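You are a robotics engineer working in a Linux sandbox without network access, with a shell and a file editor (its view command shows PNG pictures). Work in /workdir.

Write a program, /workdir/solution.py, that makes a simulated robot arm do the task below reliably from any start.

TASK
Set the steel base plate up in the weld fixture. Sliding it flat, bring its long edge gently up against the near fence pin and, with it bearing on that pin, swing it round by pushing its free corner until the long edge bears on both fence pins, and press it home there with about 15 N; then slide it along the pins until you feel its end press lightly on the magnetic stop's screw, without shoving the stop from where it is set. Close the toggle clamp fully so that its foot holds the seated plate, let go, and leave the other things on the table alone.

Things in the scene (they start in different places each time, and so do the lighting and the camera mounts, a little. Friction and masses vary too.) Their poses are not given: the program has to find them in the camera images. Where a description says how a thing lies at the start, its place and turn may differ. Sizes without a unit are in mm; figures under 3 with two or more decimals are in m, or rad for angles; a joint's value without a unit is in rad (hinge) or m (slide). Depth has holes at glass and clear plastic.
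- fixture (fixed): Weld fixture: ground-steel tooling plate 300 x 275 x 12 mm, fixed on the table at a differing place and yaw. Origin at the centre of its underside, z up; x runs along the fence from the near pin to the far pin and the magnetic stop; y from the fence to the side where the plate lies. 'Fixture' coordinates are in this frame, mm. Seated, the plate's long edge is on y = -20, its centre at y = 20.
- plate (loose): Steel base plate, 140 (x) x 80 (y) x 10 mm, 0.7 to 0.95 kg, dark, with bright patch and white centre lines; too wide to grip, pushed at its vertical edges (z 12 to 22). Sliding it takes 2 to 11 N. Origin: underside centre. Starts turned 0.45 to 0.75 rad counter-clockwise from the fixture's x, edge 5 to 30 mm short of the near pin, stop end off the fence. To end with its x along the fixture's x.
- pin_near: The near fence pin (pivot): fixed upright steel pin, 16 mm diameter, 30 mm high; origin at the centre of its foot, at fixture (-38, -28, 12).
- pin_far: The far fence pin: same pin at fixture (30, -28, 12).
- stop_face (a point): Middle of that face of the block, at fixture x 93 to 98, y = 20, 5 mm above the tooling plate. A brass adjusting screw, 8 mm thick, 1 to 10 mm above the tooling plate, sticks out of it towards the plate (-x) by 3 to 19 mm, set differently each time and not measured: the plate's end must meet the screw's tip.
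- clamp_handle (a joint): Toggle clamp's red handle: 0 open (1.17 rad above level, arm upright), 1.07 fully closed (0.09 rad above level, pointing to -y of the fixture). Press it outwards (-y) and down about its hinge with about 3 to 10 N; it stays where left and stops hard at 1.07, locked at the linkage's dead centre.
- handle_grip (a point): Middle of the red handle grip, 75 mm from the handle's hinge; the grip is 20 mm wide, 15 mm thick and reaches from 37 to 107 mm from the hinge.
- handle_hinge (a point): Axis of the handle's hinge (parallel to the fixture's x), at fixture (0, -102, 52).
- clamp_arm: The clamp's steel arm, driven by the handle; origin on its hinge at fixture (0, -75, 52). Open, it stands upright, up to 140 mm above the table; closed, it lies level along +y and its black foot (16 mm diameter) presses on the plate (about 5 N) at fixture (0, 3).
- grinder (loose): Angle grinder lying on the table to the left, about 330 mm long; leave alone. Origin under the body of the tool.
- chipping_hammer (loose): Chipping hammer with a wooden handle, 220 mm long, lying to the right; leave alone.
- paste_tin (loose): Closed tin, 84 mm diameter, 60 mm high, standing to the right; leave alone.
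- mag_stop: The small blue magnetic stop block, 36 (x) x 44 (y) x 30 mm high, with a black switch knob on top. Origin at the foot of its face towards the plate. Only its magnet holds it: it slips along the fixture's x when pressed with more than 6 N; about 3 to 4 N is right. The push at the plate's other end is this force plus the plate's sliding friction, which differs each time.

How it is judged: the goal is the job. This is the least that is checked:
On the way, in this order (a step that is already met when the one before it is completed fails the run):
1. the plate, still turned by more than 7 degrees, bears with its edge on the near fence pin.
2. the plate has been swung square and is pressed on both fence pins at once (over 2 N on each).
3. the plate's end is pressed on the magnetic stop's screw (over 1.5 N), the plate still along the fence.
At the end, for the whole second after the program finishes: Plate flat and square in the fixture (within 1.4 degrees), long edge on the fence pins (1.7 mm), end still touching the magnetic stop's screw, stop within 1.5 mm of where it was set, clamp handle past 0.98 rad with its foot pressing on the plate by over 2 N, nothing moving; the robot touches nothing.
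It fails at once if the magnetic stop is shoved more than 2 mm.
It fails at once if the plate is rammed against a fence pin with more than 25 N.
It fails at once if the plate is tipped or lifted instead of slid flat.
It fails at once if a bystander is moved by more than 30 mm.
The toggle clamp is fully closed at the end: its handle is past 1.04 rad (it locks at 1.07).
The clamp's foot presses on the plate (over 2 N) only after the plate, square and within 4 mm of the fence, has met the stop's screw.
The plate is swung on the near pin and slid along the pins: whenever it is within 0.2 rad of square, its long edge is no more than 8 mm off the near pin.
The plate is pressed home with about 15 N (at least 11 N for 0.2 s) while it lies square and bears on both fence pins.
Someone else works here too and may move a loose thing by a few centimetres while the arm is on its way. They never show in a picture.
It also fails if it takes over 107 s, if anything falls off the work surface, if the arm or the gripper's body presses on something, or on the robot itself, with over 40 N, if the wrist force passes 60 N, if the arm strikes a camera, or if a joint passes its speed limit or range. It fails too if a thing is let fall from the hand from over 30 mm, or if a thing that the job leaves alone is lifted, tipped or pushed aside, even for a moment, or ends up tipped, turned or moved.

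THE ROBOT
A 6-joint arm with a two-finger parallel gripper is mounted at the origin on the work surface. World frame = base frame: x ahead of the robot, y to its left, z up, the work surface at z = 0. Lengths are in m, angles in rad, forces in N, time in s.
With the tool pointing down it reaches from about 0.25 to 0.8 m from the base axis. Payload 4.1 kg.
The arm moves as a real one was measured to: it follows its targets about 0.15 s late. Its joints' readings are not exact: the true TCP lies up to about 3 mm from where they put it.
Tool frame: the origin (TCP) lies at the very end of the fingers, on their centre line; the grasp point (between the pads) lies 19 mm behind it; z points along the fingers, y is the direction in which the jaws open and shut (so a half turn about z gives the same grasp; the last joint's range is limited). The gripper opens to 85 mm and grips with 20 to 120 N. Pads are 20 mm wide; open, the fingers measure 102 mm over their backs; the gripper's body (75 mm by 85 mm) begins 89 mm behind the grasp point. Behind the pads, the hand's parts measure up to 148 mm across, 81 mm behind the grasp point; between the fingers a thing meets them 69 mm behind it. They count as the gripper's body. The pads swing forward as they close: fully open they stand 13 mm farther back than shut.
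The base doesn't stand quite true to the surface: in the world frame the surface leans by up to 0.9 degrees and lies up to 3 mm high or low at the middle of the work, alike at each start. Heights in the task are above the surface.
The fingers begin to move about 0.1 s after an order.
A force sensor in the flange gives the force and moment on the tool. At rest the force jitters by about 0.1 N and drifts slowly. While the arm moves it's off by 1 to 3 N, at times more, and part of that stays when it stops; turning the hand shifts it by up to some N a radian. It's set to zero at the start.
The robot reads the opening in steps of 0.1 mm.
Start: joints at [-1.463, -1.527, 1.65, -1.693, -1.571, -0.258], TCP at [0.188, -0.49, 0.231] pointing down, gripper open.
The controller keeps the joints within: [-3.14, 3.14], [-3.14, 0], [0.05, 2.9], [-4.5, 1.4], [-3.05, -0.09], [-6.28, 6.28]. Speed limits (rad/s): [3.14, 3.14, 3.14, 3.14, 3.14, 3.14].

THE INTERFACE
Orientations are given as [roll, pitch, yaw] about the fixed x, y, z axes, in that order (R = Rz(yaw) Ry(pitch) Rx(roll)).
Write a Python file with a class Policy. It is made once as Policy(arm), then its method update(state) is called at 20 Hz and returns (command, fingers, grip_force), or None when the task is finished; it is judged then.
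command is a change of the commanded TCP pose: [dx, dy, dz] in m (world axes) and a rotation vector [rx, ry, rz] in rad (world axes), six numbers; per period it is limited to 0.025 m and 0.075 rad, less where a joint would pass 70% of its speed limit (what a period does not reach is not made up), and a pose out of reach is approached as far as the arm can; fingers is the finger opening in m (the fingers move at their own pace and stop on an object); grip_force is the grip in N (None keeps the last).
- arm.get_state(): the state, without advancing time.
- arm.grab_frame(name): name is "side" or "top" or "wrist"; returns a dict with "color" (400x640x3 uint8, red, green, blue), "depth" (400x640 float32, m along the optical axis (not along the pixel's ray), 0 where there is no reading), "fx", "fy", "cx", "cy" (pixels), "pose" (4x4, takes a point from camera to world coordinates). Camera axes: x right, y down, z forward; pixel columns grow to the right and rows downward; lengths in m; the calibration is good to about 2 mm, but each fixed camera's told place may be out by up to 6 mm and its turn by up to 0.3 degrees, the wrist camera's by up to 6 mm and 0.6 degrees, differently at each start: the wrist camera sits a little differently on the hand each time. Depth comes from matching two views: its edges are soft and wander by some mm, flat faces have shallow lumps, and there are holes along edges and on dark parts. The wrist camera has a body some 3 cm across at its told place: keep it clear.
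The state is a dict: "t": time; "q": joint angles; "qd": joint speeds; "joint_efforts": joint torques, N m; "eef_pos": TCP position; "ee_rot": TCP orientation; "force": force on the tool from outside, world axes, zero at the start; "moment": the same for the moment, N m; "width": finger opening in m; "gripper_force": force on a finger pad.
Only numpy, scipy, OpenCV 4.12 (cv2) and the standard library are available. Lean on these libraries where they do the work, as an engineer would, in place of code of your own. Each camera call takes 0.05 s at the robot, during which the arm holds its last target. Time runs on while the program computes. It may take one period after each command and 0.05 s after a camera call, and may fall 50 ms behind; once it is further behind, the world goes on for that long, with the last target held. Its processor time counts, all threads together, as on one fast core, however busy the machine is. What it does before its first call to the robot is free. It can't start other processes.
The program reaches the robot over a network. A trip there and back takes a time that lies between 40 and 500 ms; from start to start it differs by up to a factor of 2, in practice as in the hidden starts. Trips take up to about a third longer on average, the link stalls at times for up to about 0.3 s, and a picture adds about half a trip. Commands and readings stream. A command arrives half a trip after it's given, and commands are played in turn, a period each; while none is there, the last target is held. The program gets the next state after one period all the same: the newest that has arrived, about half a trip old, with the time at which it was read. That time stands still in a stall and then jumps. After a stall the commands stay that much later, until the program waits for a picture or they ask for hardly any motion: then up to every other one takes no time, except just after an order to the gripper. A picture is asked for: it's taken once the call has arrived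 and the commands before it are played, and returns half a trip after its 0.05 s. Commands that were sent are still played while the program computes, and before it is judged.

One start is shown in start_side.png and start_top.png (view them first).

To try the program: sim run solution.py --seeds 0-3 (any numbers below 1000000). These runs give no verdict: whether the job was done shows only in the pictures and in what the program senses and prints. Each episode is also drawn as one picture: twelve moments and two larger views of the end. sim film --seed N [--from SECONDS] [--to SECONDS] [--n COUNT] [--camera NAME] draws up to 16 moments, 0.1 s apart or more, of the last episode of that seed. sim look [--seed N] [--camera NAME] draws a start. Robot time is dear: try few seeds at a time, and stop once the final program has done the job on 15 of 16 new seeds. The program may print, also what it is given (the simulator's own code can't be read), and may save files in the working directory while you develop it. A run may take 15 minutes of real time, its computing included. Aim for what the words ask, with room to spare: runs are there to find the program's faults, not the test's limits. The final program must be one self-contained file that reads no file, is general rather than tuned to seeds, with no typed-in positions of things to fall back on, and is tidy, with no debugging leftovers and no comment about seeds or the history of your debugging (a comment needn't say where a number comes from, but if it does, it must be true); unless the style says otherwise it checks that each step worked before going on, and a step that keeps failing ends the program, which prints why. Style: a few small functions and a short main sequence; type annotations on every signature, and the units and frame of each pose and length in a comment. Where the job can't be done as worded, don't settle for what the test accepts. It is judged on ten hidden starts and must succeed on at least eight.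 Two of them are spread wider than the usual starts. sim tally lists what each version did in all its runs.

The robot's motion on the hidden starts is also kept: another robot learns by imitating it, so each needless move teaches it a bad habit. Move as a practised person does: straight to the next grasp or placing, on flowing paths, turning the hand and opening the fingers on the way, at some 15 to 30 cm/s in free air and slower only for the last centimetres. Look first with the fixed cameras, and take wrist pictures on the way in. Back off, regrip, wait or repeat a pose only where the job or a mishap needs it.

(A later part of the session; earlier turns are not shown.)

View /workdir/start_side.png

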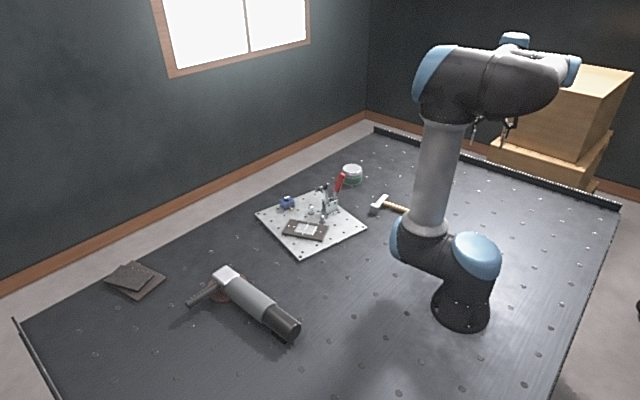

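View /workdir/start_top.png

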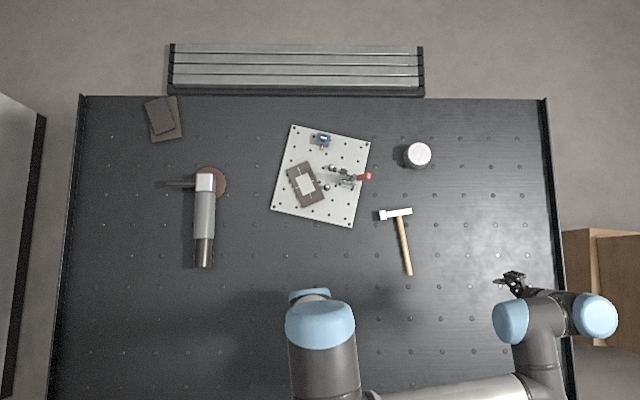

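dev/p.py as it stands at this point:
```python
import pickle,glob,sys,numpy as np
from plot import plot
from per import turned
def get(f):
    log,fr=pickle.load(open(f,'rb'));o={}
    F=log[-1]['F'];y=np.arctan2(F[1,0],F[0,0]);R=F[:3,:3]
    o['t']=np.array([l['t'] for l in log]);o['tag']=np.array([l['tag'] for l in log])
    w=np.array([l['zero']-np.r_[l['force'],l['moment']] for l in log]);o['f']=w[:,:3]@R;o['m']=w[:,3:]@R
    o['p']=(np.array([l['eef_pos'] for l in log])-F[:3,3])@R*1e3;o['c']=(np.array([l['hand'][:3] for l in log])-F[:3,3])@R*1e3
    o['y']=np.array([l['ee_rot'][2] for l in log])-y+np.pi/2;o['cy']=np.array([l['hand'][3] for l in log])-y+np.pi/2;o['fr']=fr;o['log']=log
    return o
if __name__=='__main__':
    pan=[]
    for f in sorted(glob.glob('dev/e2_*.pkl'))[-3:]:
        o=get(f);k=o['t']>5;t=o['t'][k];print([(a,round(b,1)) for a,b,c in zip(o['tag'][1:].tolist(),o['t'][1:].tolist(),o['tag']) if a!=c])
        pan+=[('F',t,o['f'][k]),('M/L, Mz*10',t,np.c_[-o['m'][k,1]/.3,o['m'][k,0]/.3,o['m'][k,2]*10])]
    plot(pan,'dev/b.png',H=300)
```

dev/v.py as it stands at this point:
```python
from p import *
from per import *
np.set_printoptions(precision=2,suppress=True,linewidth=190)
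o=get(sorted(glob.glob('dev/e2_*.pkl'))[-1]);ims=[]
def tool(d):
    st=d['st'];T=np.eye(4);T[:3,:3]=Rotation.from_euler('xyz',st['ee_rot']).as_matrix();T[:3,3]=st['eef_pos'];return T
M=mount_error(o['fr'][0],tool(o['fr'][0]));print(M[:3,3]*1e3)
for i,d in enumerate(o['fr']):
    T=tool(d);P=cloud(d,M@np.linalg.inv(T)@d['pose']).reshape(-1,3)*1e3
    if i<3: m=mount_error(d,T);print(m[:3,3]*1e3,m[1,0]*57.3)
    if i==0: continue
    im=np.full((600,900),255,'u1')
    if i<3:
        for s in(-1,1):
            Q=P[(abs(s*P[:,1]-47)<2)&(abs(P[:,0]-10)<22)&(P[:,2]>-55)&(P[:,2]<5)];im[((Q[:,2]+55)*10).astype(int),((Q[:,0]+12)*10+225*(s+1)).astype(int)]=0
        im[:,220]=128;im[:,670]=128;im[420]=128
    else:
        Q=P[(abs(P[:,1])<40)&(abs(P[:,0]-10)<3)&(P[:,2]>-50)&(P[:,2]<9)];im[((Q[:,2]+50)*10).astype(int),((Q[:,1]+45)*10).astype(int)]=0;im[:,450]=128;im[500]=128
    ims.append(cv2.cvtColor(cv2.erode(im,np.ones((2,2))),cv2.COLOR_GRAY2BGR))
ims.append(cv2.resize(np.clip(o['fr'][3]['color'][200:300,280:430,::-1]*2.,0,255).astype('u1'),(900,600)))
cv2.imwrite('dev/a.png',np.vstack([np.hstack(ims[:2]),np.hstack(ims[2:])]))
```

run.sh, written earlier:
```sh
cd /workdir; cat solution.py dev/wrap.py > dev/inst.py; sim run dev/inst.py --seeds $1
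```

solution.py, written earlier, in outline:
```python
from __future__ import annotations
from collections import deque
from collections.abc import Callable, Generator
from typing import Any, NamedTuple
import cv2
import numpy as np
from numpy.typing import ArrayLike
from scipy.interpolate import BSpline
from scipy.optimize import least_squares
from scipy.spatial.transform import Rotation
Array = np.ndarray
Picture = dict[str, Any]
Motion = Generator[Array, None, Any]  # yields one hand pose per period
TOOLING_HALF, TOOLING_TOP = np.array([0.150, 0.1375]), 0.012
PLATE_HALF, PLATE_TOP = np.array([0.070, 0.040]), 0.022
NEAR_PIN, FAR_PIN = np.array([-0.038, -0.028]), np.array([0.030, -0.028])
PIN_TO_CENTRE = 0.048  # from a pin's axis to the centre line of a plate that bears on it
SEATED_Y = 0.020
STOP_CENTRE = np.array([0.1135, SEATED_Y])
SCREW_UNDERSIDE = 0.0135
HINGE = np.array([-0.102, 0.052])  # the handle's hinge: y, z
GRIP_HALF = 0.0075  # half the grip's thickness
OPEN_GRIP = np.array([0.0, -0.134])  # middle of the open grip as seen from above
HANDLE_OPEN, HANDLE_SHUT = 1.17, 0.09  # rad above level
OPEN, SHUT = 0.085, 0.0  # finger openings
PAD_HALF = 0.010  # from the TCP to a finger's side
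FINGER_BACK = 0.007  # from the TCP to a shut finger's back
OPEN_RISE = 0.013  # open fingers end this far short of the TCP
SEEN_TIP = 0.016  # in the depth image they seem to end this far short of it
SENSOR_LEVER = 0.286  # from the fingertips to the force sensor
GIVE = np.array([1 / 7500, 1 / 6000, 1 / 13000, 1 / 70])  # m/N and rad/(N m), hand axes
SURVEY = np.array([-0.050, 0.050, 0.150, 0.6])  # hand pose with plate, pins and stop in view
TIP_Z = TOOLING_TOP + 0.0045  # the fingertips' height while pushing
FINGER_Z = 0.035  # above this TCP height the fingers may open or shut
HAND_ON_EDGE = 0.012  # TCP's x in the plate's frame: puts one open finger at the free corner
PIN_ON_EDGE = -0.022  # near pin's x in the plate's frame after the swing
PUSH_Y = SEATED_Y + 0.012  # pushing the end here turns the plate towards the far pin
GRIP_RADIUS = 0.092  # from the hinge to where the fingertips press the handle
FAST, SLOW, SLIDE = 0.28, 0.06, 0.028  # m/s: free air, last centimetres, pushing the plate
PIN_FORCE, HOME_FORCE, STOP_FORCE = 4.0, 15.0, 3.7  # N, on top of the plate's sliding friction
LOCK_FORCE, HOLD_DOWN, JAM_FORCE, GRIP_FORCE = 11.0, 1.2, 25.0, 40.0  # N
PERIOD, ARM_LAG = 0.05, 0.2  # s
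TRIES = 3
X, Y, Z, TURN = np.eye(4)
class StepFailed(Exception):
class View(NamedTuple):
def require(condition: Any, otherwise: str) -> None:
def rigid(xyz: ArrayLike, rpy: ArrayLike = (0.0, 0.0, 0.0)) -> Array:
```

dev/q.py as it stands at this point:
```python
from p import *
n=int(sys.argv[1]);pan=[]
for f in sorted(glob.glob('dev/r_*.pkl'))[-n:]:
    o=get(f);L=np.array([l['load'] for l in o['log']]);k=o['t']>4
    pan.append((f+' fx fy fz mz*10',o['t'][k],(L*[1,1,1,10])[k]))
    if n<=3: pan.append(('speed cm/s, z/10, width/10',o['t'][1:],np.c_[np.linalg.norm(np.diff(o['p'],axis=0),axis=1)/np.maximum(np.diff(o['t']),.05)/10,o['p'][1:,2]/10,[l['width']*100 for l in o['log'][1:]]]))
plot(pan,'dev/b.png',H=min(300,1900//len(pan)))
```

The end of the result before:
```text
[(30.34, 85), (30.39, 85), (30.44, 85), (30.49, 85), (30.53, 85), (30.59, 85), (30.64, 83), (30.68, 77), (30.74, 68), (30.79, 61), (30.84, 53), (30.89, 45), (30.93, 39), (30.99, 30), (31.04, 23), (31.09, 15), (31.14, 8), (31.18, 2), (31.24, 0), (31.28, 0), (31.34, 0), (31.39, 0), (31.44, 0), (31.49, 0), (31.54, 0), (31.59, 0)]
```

```bash
cd /workdir; sh dev/run.sh 0-2; python3 dev/q.py 3
```

View /workdir/dev/b.png

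```text
seed 0: ran (30.91 s, 0.05 s of it while the program computed)
  peaks (forces smoothed over 0.04 s; joint_speed as a share of its limit): {'wrist_N': 20.28, 'joint_speed': 0.21}
  printed:
     fix [6.53 6.84] 0.35 plate [-43.65  50.35  38.07] pin [-43.86 -65.17]
     fix [ 0.04 -0.2 ] -0.13 plate [-44.16  50.54  38.38] pin [-43.93 -65.4 ]
     the near pin: t 6.9 +2.3s want [-0.   -9.33 -1.2  -0.  ] load [-0.05 -8.85 -1.67  0.17] crept [ 1.43 -1.8   0.12  0.  ] at [-54.32  82.69   3.68  38.38]
     the fence: t 12.0 +1.8s want [  0.   -20.33  -1.2   -0.01] load [ -0.51 -19.42  -1.92   0.07] crept [ 1.05 -2.32 -0.06 -0.4 ] at [-3.43 66.03  2.95 -0.12]
     plate [-15.32  18.95   0.1 ] pin [-22.77 -46.91]
     tip 79.56
     plate [-15.16  20.17   0.3 ] pin [-23.09 -48.05]
     the stop's screw: t 18.0 +0.6s want [10.67  0.   -1.2   0.  ] load [10.51 -1.05 -1.21 -0.01] crept [-0.3   0.    0.15  0.  ] at [-68.78  32.    16.78   0.  ]
     plate [ 7.93 20.14  0.35] pin [-46.22 -47.86]
     the handle's hard stop: t 23.2 +5.1s want [ -0.  -0. -11.  -0.] load [  3.9    0.63 -10.32   0.02] crept [ 0.   -0.   -5.35  0.  ] at [   0.   -182.15   66.46    0.  ]
     handle 0.089
    Done: the plate is seated and clamped.
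     id 218155472 lag 8 mount [-3.24 -4.34 -0.03] fixture [606.16   3.21   0.81] -13.36627526356537
seed 1: ran (39.25 s)
  peaks (forces smoothed over 0.04 s; joint_speed as a share of its limit): {'wrist_N': 29.4, 'joint_speed': 0.43}
  printed:
     fix [11.3  -4.25] -0.75 plate [-49.1   46.11  33.02] pin [-31.07 -68.2 ]
     fix [ 1.12 -0.03] 0.05 plate [-49.59  46.34  32.76] pin [-30.47 -68.79]
     the near pin: t 6.9 +2.5s want [ -0.   -12.11  -1.2   -0.  ] load [  0.08 -12.69  -1.07   0.31] crept [ 0.88 -1.37  0.79  0.  ] at [-55.07  77.03   4.8   32.76]
    Trying again: the plate is jammed.
     fix [-1.28  0.11] -0.06 plate [-35.6   29.21  30.21] pin [-30.86 -48.24]
     fix [ 0.84 -0.31] -0.03 plate [-35.78  29.44  30.17] pin [-30.78 -48.55]
     the near pin: t 14.9 +1.4s want [-0.  -4.  -1.2 -0. ] load [ 0.28 -3.59 -1.26  0.17] crept [ 0.56 -0.96 -0.05  0.  ] at [-50.3   78.31   3.26  30.17]
     the fence: t 18.9 +4.8s want [  0.   -15.    -1.2   -0.01] load [  0.9  -15.3   -2.36  -0.03] crept [ 0.29 -2.32 -0.04 -0.43] at [-4.2  67.57  3.08 -0.15]
     plate [-18.05  19.74   0.08] pin [-20.02 -47.72]
     tip 93.73
     plate [-19.14  20.59   0.13] pin [-18.98 -48.54]
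     the stop's screw: t 28.5 +3.0s want [12.1  0.  -1.2  0. ] load [12.11 -1.46 -1.23  0.02] crept [ 1.61 -0.    0.7   0.  ] at [-53.95  32.    17.52   0.  ]
    Trying again: an outline does not match the wrist picture.
     fix [-0.9   0.35] 0.03 plate [22.17 20.45 -0.19] pin [-60.   -48.65]
     fix [ 0.02 -0.9 ] -0.01 plate [23.19 20.68 -0.45] pin [-60.8  -49.16]
    Stopped: the plate is jammed, on the last of 3 tries.
     id 218155777 lag 8 mount [ 2.64 -3.88  2.06] fixture [571.24 -28.31  -1.48] 13.39748912670234
seed 2: ran (31.91 s)
  peaks (forces smoothed over 0.04 s; joint_speed as a share of its limit): {'wrist_N': 24.64, 'joint_speed': 0.22}
  printed:
     fix [5.34 4.19] 0.69 plate [-46.05  48.51  26.73] pin [-27.22 -71.95]
     fix [1.55 0.86] -0.01 plate [-46.49  48.98  26.66] pin [-26.95 -72.61]
     the near pin: t 6.8 +1.8s want [-0.   -9.81 -1.2  -0.  ] load [ 0.22 -9.7  -1.81  0.18] crept [ 0.8  -1.59  0.2   0.  ] at [-46.9   76.54   3.52  26.66]
     the fence: t 10.8 +2.7s want [  0.   -20.81  -1.2   -0.01] load [ -1.03 -19.97   0.2   -0.05] crept [ 0.73 -2.65 -0.03 -0.53] at [-3.75 66.43  3.27 -0.25]
     plate [-15.42  19.43   0.08] pin [-22.64 -47.4 ]
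     tip 81.94
     plate [-16.08  20.23  -0.04] pin [-21.88 -48.25]
     the stop's screw: t 17.6 +2.5s want [11.47  0.   -1.2   0.  ] load [11.47 -0.61 -1.72  0.01] crept [1.64 0.   0.37 0.  ] at [-65.28  32.    16.99   0.  ]
     plate [10.09 20.21  0.06] pin [-48.14 -48.16]
     the handle's hard stop: t 24.5 +5.2s want [ -0.  -0. -11.  -0.] load [  3.15   0.22 -10.01   0.03] crept [-0.   -0.   -6.89  0.  ] at [  -0.   -182.15   64.92    0.  ]
     handle 0.087
    Done: the plate is seated and clamped.
     id 218155724 lag 7 mount [-2.9  -4.83 -2.26] fixture [540.11   6.73   0.07] -11.036687259236942
seed 0 drawn, picture: /workdir/pics/film_13_0.png
seed 1 drawn, picture: /workdir/pics/film_13_1.png
seed 2 drawn, picture: /workdir/pics/film_13_2.png
3 run
```

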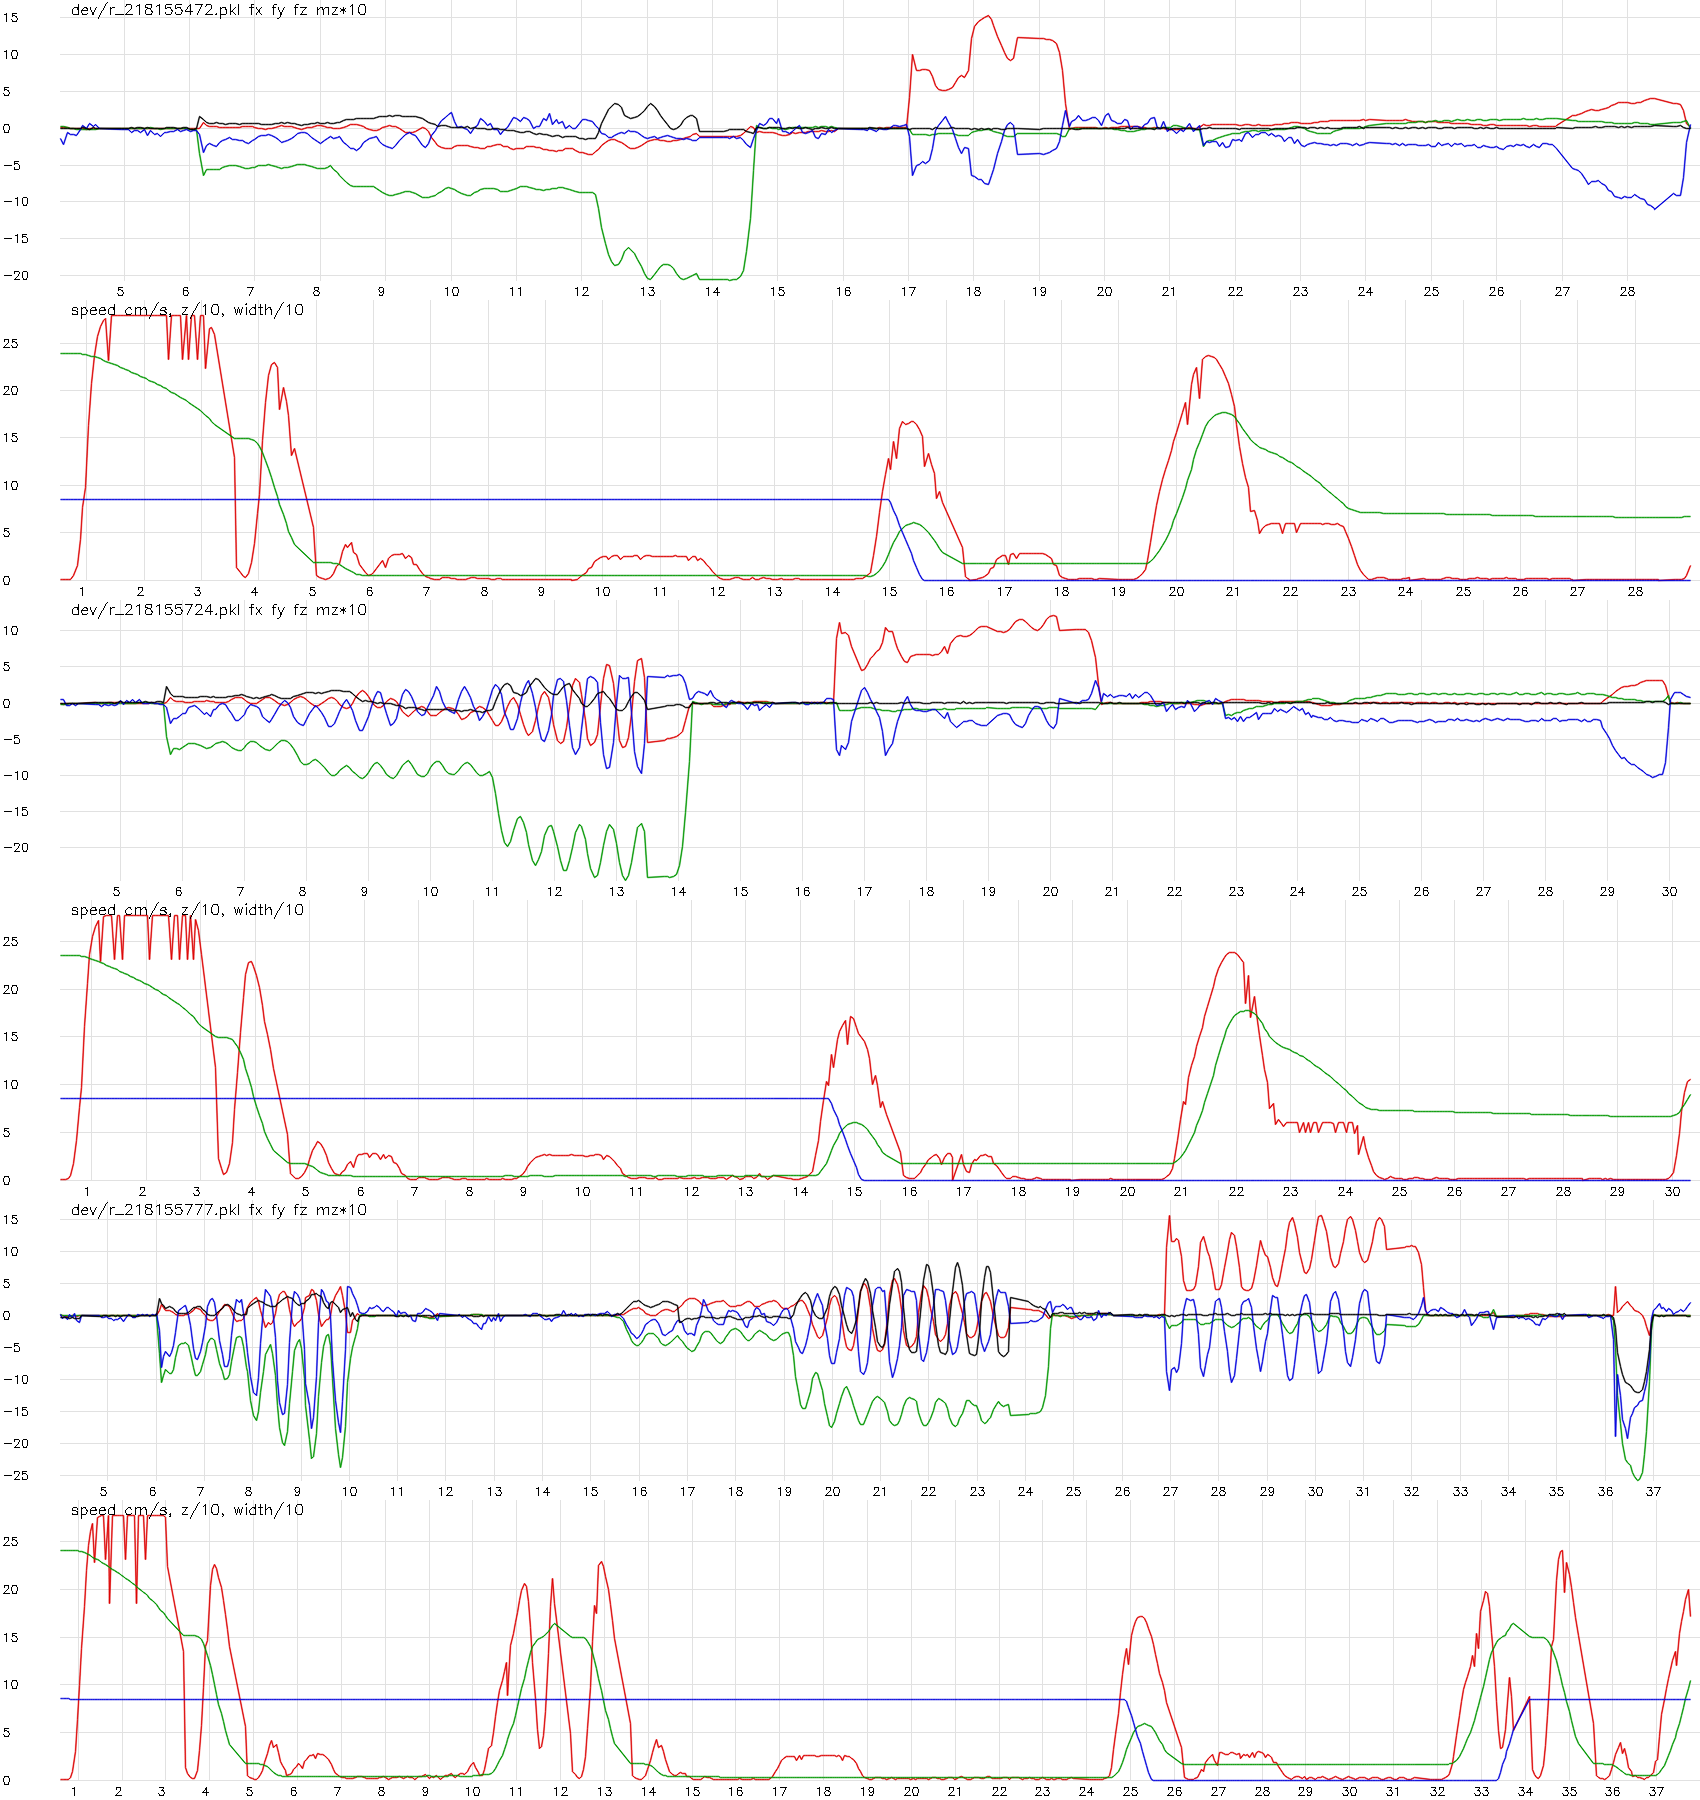

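```bash
cd /workdir; cat > dev/v.py <<'E'
from p import *
np.set_printoptions(precision=2,suppress=True,linewidth=190)
for f,a,b in (('218155724',11.3,13.4),('218155777',19.5,23.6),('218155472',12.1,13.8),('218155777',29.3,31.4)):
    o=get('dev/r_%s.pkl'%f);L=np.array([l['load'] for l in o['log']]);C=np.array([l['pose'] for l in o['log']])*[1e3,1e3,1e3,57.3];k=np.where((o['t']>a)&(o['t']<b))[0]
    best=[]
    for d in np.arange(1,9,.5):
        Cd=np.c_[tuple(np.mean([np.interp(k-d+e,np.arange(len(C)),C[:,j]) for e in(-1,0,1)],0) for j in range(4))];A=np.c_[Cd,np.ones(len(k))]
        c=np.linalg.lstsq(A,L[k],rcond=None)[0];best.append(((A@c-L[k]).std(),d,c[:4].T))
    e,d,K=min(best,key=lambda x:x[0]);print(f,e,d);print(K,C[k].std(0))
    D=(o['c']-o['p'])[k].mean(0);print('defl',D,L[k].mean(0))
o=get('dev/r_218155777.pkl');import cv2
cv2.imwrite('dev/a.png',np.vstack([np.hstack([d['color'][...,::-1] for d in o['fr'][i:i+2]]) for i in (6,8)]))
E
python3 dev/v.py
```

View /workdir/dev/a.png

```text
218155724 0.5233611642401341 5.5
[[ 5.14  0.99 -6.8   4.02]
 [ 0.24  5.26 -1.52 -1.4 ]
 [-4.69 -0.17 11.17 -4.02]
 [ 0.07 -0.12 -0.17  0.7 ]] [0.49 0.51 0.3  0.15]
defl [ 0.04 -2.47 -0.3 ] [ -1.26 -19.92  -1.28   0.12]
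218155777 0.80098894895704 7.0
[[ 4.7  -1.08 -5.15  3.33]
 [-0.05  4.94  2.93 -0.55]
 [ 0.66  3.47 14.27 -3.96]
 [ 0.7  -0.22  0.53  1.44]] [0.34 0.23 0.25 0.29]
defl [ 0.08 -1.94  0.28] [ -0.57 -14.47  -0.86   0.04]
218155472 0.14169169878268145 7.5
[[ 6.95  1.72 -7.11  5.82]
 [ 1.97  4.35 15.51  1.25]
 [-3.47 -0.94 10.21 -2.65]
 [-0.08 -0.2  -0.51  0.7 ]] [0.23 0.31 0.03 0.17]
defl [ 0.18 -2.59 -0.33] [ -1.96 -17.49  -0.88   0.14]
218155777 0.2918921849919895 7.0
[[  6.44  13.49  -4.2    0.  ]
 [ -1.79  -4.13   1.97   0.  ]
 [ -4.89 -15.31  12.89   0.  ]
 [ -0.01  -0.02   0.01   0.  ]] [0.34 0.   0.26 0.  ]
defl [ 1.2  -0.21  0.64] [11.45 -1.45 -2.83  0.01]
```

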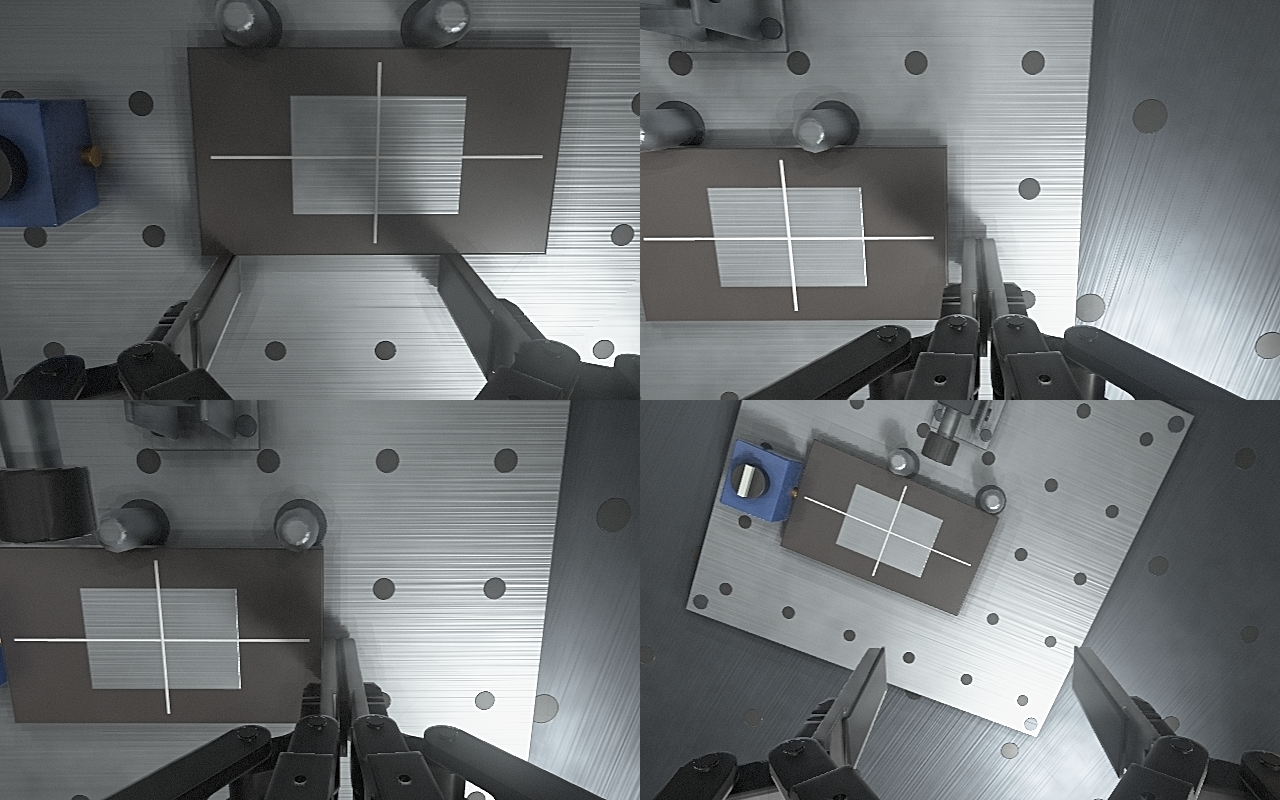

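```bash
cd /workdir; cat > dev/v.py <<'E'
from p import *
sys.path.insert(0,'.')
from solution import *
np.set_printoptions(precision=2,suppress=True,linewidth=190)
def V(d):
    c=np.linalg.inv(d['F'])@d['pose']@d['mount'];return View(d['color'],cloud(d,c),c[:3,3])
rows=[]
for f in sorted(glob.glob('dev/r_*.pkl')):
    o=get(f);d=[d for d in o['fr'] if d['tag']=='after the fence'][0];v=V(d);pl=find_plate(v)
    P=v.points*1e3;s=(abs(P[...,1]-pl[1]*1e3)<2)&(P[...,0]>62)&(P[...,0]<105)
    Q=P[s];print(f,'end',pl[0]*1e3+70,'col',find_screw_tip(v)*1e3,[round(float(np.median(Q[abs(Q[:,2]-z)<.8,0])),2) for z in(14,15,16,17,18,19,20)],'face',np.median(Q[abs(Q[:,2]-32)<3,0]),v.eye*1e3)
    im=np.full((480,900,3),255,'u1')
    for q in Q: cv2.circle(im,(int((105-q[0])*20),int((34-q[2])*20)),2,0,-1)
    for x in range(65,105,5): cv2.putText(im,str(x),((105-x)*20,470),0,.5,(0,0,255));im[:,(105-x)*20]=200
    r,c=np.argwhere(s).mean(0).astype(int)
    rows.append(np.hstack([cv2.resize(np.clip(v.color[r-24:r+24,c-50:c+50,::-1]*1.8,0,255).astype('u1'),None,fx=10,fy=10,interpolation=0),im]))
cv2.imwrite('dev/a.png',np.vstack(rows))
E
python3 dev/v.py
```

View /workdir/dev/a.png

```text
dev/r_218155472.pkl end 54.6848895308456 col 79.56144694025664 [73.04, 77.2, 77.03, 77.03, 76.94, 76.96, 77.29] face 95.22701 [  8.12  -4.37 191.92]
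dev/r_218155724.pkl end 54.5792905744048 col 81.93698449355065 [78.35, 80.2, 79.92, 79.96, 80.09, 79.95, 80.4] face 93.74035 [  5.56  -6.94 193.81]
dev/r_218155777.pkl end 51.95029368752718 col 93.72823293172775 [79.76, 91.82, 91.82, 91.68, 91.75, 91.89, 92.04] face 95.33951 [  1.87  -3.31 189.1 ]
```

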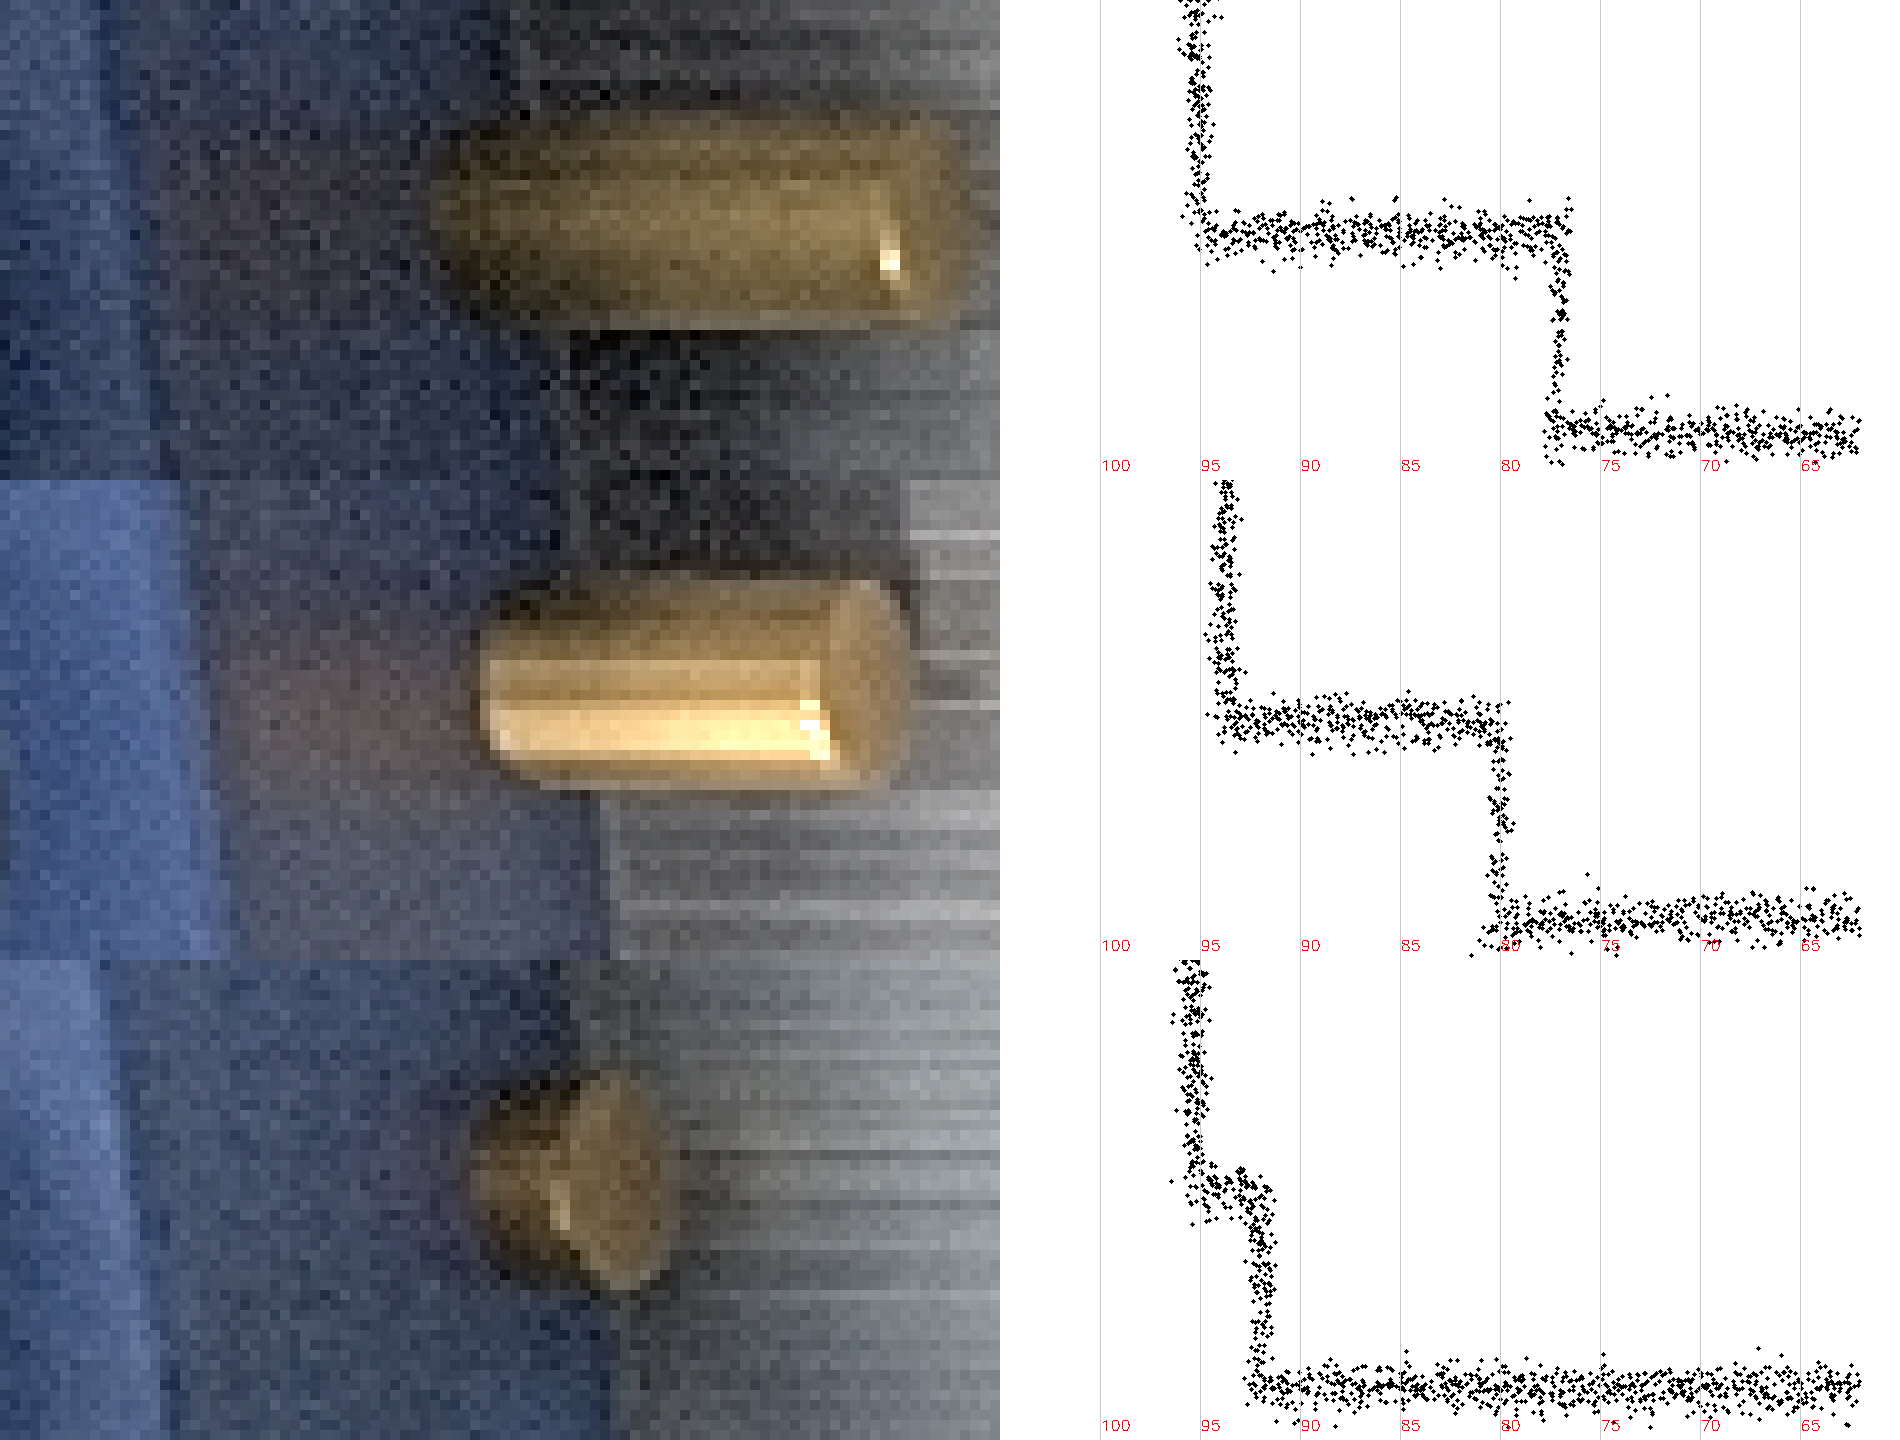

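```bash
cd /workdir; cat > dev/v.py <<'E'
from p import *
np.set_printoptions(precision=2,suppress=True,linewidth=190)
o=get('dev/r_218155777.pkl')
for i in np.where((o['t']>35.6)&(o['t']<36.8))[0]: print(o['t'][i].round(2),o['p'][i],o['c'][i],o['log'][i]['load'],o['m'][i],o['log'][i]['width'])
E
python3 dev/v.py; sim film --seed 1 --from 35.5 --to 36.8 --n 6 --camera wrist
```

```text
35.62 [34.3  79.31 17.05] [34.45 79.25 15.97] [0.04 0.05 0.06 0.  ] [ 0.01 -0.01  0.  ] 0.08501900000000001
35.67 [34.32 79.31 16.92] [34.55 79.17 14.93] [ 0.02  0.07 -0.26 -0.  ] [ 0.02 -0.01 -0.  ] 0.08501900000000001
35.72 [34.35 79.28 16.89] [34.7  79.02 13.37] [ 0.05  0.01 -0.19  0.  ] [-0.   -0.01  0.  ] 0.08501900000000001
35.77 [34.35 79.31 16.84] [34.89 78.74 11.36] [ 0.04  0.02 -0.1  -0.  ] [ 0.   -0.01 -0.  ] 0.08501900000000001
35.82 [34.35 79.31 16.8 ] [35.1  78.26  9.07] [0.04 0.01 0.05 0.  ] [ 0.   -0.01  0.  ] 0.08501900000000001
35.86 [34.38 79.3  16.72] [35.31 77.53  6.86] [ 0.05 -0.01 -0.2   0.  ] [-0.   -0.01  0.  ] 0.08501900000000001
35.92 [34.43 79.28 16.46] [35.47 76.53  5.09] [ 0.06  0.03 -0.33 -0.01] [ 0.   -0.02 -0.01] 0.08501900000000001
35.97 [34.49 79.22 15.92] [35.57 75.39  4.02] [ 0.04  0.05 -0.48  0.01] [ 0.01 -0.01  0.01] 0.08501900000000001
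36.02 [34.6  79.12 15.03] [35.6  74.44  3.6 ] [ 0.05  0.03 -0.24 -0.01] [ 0.01 -0.02 -0.01] 0.08501900000000001
36.07 [34.73 78.96 13.71] [35.6  73.87  3.51] [ 0.07 -0.02 -0.14 -0.  ] [-0.01 -0.02 -0.  ] 0.08501900000000001
36.12 [34.9  78.7  12.01] [35.6  73.59  3.5 ] [ 0.05 -0.02  0.02  0.  ] [-0.01 -0.01  0.  ] 0.08501900000000001
36.17 [35.06 78.3  10.06] [35.6  73.57  3.6 ] [-0.01 -0.8  -3.72 -0.04] [-0.22  0.05 -0.04] 0.08501900000000001
36.21 [35.61 77.9   8.87] [35.6  73.48  4.23] [  4.49  -4.94 -18.94  -0.2 ] [-1.64 -0.98 -0.17] 0.08501900000000001
36.27 [35.96 77.73  6.99] [35.6  73.27  4.17] [  0.49 -12.5   -9.2   -0.57] [-3.54  0.56 -0.55] 0.08501900000000001
36.32 [36.23 77.48  5.83] [35.6  72.89  4.27] [  0.94 -16.91 -12.5   -0.79] [-4.8   0.68 -0.76] 0.08501900000000001
36.36 [36.49 77.21  5.3 ] [35.59 72.93  4.27] [  1.36 -20.   -16.29  -0.91] [-5.69  0.73 -0.87] 0.08501900000000001
36.42 [36.75 76.88  4.94] [35.59 73.1   4.27] [  1.8  -22.52 -17.56  -1.04] [-6.43  0.75 -0.99] 0.08501900000000001
36.46 [36.86 76.76  4.87] [35.56 73.53  4.27] [  2.22 -22.94 -19.13  -1.06] [-6.57  0.65 -1.01] 0.08501900000000001
36.52 [36.92 76.54  4.97] [35.52 74.32  4.27] [  1.55 -23.42 -15.93  -1.09] [-6.67  0.86 -1.04] 0.08501900000000001
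36.57 [36.91 76.44  5.03] [35.46 75.55  4.27] [  1.27 -24.46 -15.22  -1.14] [-6.94  1.   -1.09] 0.08501900000000001
36.62 [36.9  76.34  5.07] [35.37 77.33  4.27] [  0.74 -25.09 -14.28  -1.18] [-7.09  1.19 -1.14] 0.08501900000000001
36.67 [36.93 76.26  5.12] [35.22 79.89  4.45] [  0.53 -25.65 -14.07  -1.2 ] [-7.23  1.27 -1.15] 0.08501900000000001
36.72 [36.92 76.26  5.11] [35.19 80.47  8.19] [  0.42 -25.49 -13.41  -1.2 ] [-7.18  1.3  -1.15] 0.08501900000000001
36.77 [36.91 76.41  5.12] [35.17 80.77 12.52] [  0.04 -24.42 -13.22  -1.15] [-6.86  1.34 -1.1 ] 0.08501900000000001
picture: /workdir/pics/part_0_1.png
```

View /workdir/pics/part_0_1.png

```bash
cd /workdir; cat > dev/v.py <<'E'
from p import *
np.set_printoptions(precision=2,suppress=True,linewidth=190)
o=get('dev/r_218155777.pkl')
for i in np.where((o['t']>36.1)&(o['t']<36.8))[0]: print(o['t'][i].round(2),o['f'][i],o['m'][i],o['log'][i]['gripper_force'],o['log'][i]['q'])
E
python3 dev/v.py; sim film --seed 1 --from 36.1 --to 36.7 --n 2 --camera side
```

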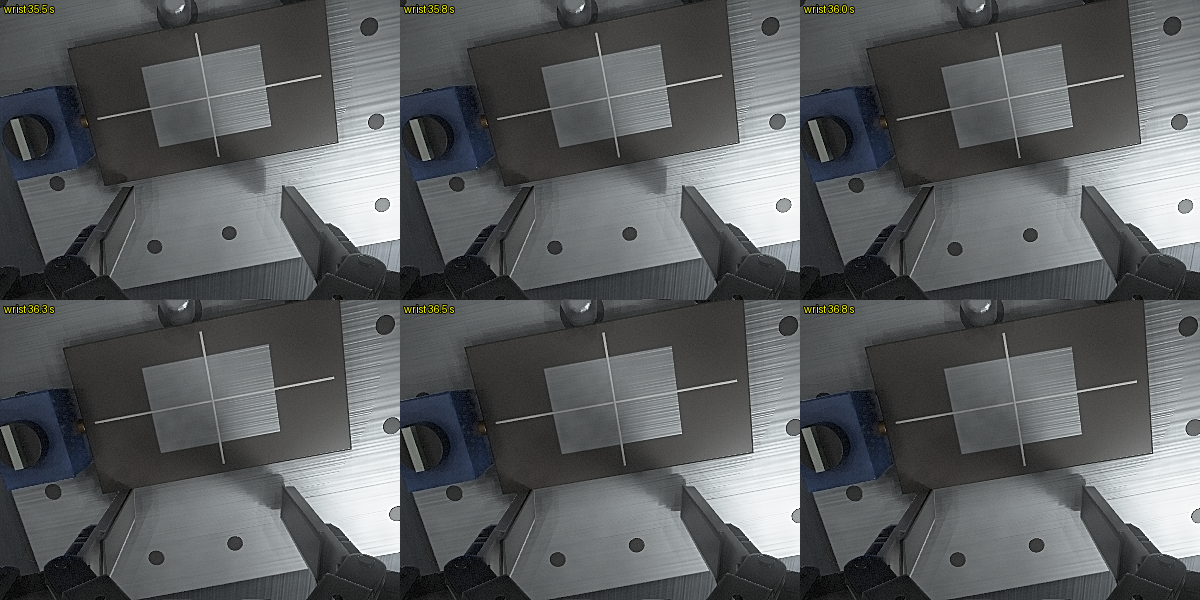

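```text
36.12 [ 0.73 -0.35  0.02] [-0.01 -0.01  0.  ] 0.0 [-0.13 -1.18  1.83 -2.22 -1.57  1.4 ]
36.17 [ 1.02 -1.77 -3.71] [-0.22  0.05 -0.04] 2.5261380915617337 [-0.13 -1.18  1.83 -2.22 -1.57  1.4 ]
36.21 [  5.97  -7.2  -18.9 ] [-1.64 -0.98 -0.17] 9.601967340277042 [-0.14 -1.18  1.83 -2.23 -1.57  1.4 ]
36.27 [ -0.19 -13.33  -9.04] [-3.54  0.56 -0.55] 6.336434483528137 [-0.14 -1.17  1.83 -2.23 -1.57  1.4 ]
36.32 [ -0.18 -17.45 -12.29] [-4.8   0.68 -0.76] 8.677728306502104 [-0.14 -1.17  1.83 -2.23 -1.57  1.4 ]
36.36 [ -0.05 -20.78 -16.04] [-5.69  0.73 -0.87] 10.320747345685959 [-0.14 -1.17  1.83 -2.23 -1.57  1.4 ]
36.42 [ -0.06 -23.   -17.28] [-6.43  0.75 -0.99] 11.64254187606275 [-0.14 -1.17  1.83 -2.23 -1.57  1.4 ]
36.46 [  0.58 -23.85 -18.85] [-6.57  0.65 -1.01] 11.860598009079695 [-0.14 -1.17  1.83 -2.24 -1.57  1.4 ]
36.52 [ -0.61 -24.02 -15.63] [-6.67  0.86 -1.04] 11.96486234664917 [-0.14 -1.17  1.83 -2.24 -1.57  1.4 ]
36.57 [ -1.31 -25.   -14.9 ] [-6.94  1.   -1.09] 12.39259066991508 [-0.14 -1.17  1.83 -2.23 -1.57  1.39]
36.62 [ -1.75 -25.39 -13.96] [-7.09  1.19 -1.14] 12.649573883973062 [-0.14 -1.17  1.83 -2.23 -1.56  1.39]
36.67 [ -2.31 -25.87 -13.74] [-7.23  1.27 -1.15] 12.891497667878866 [-0.14 -1.17  1.83 -2.23 -1.56  1.39]
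36.72 [ -2.23 -25.52 -13.09] [-7.18  1.3  -1.15] 12.787202359177172 [-0.14 -1.17  1.83 -2.23 -1.56  1.39]
36.77 [ -2.99 -24.4  -12.9 ] [-6.86  1.34 -1.1 ] 12.23524400498718 [-0.14 -1.17  1.83 -2.23 -1.56  1.39]
picture: /workdir/pics/part_1_1.png
```

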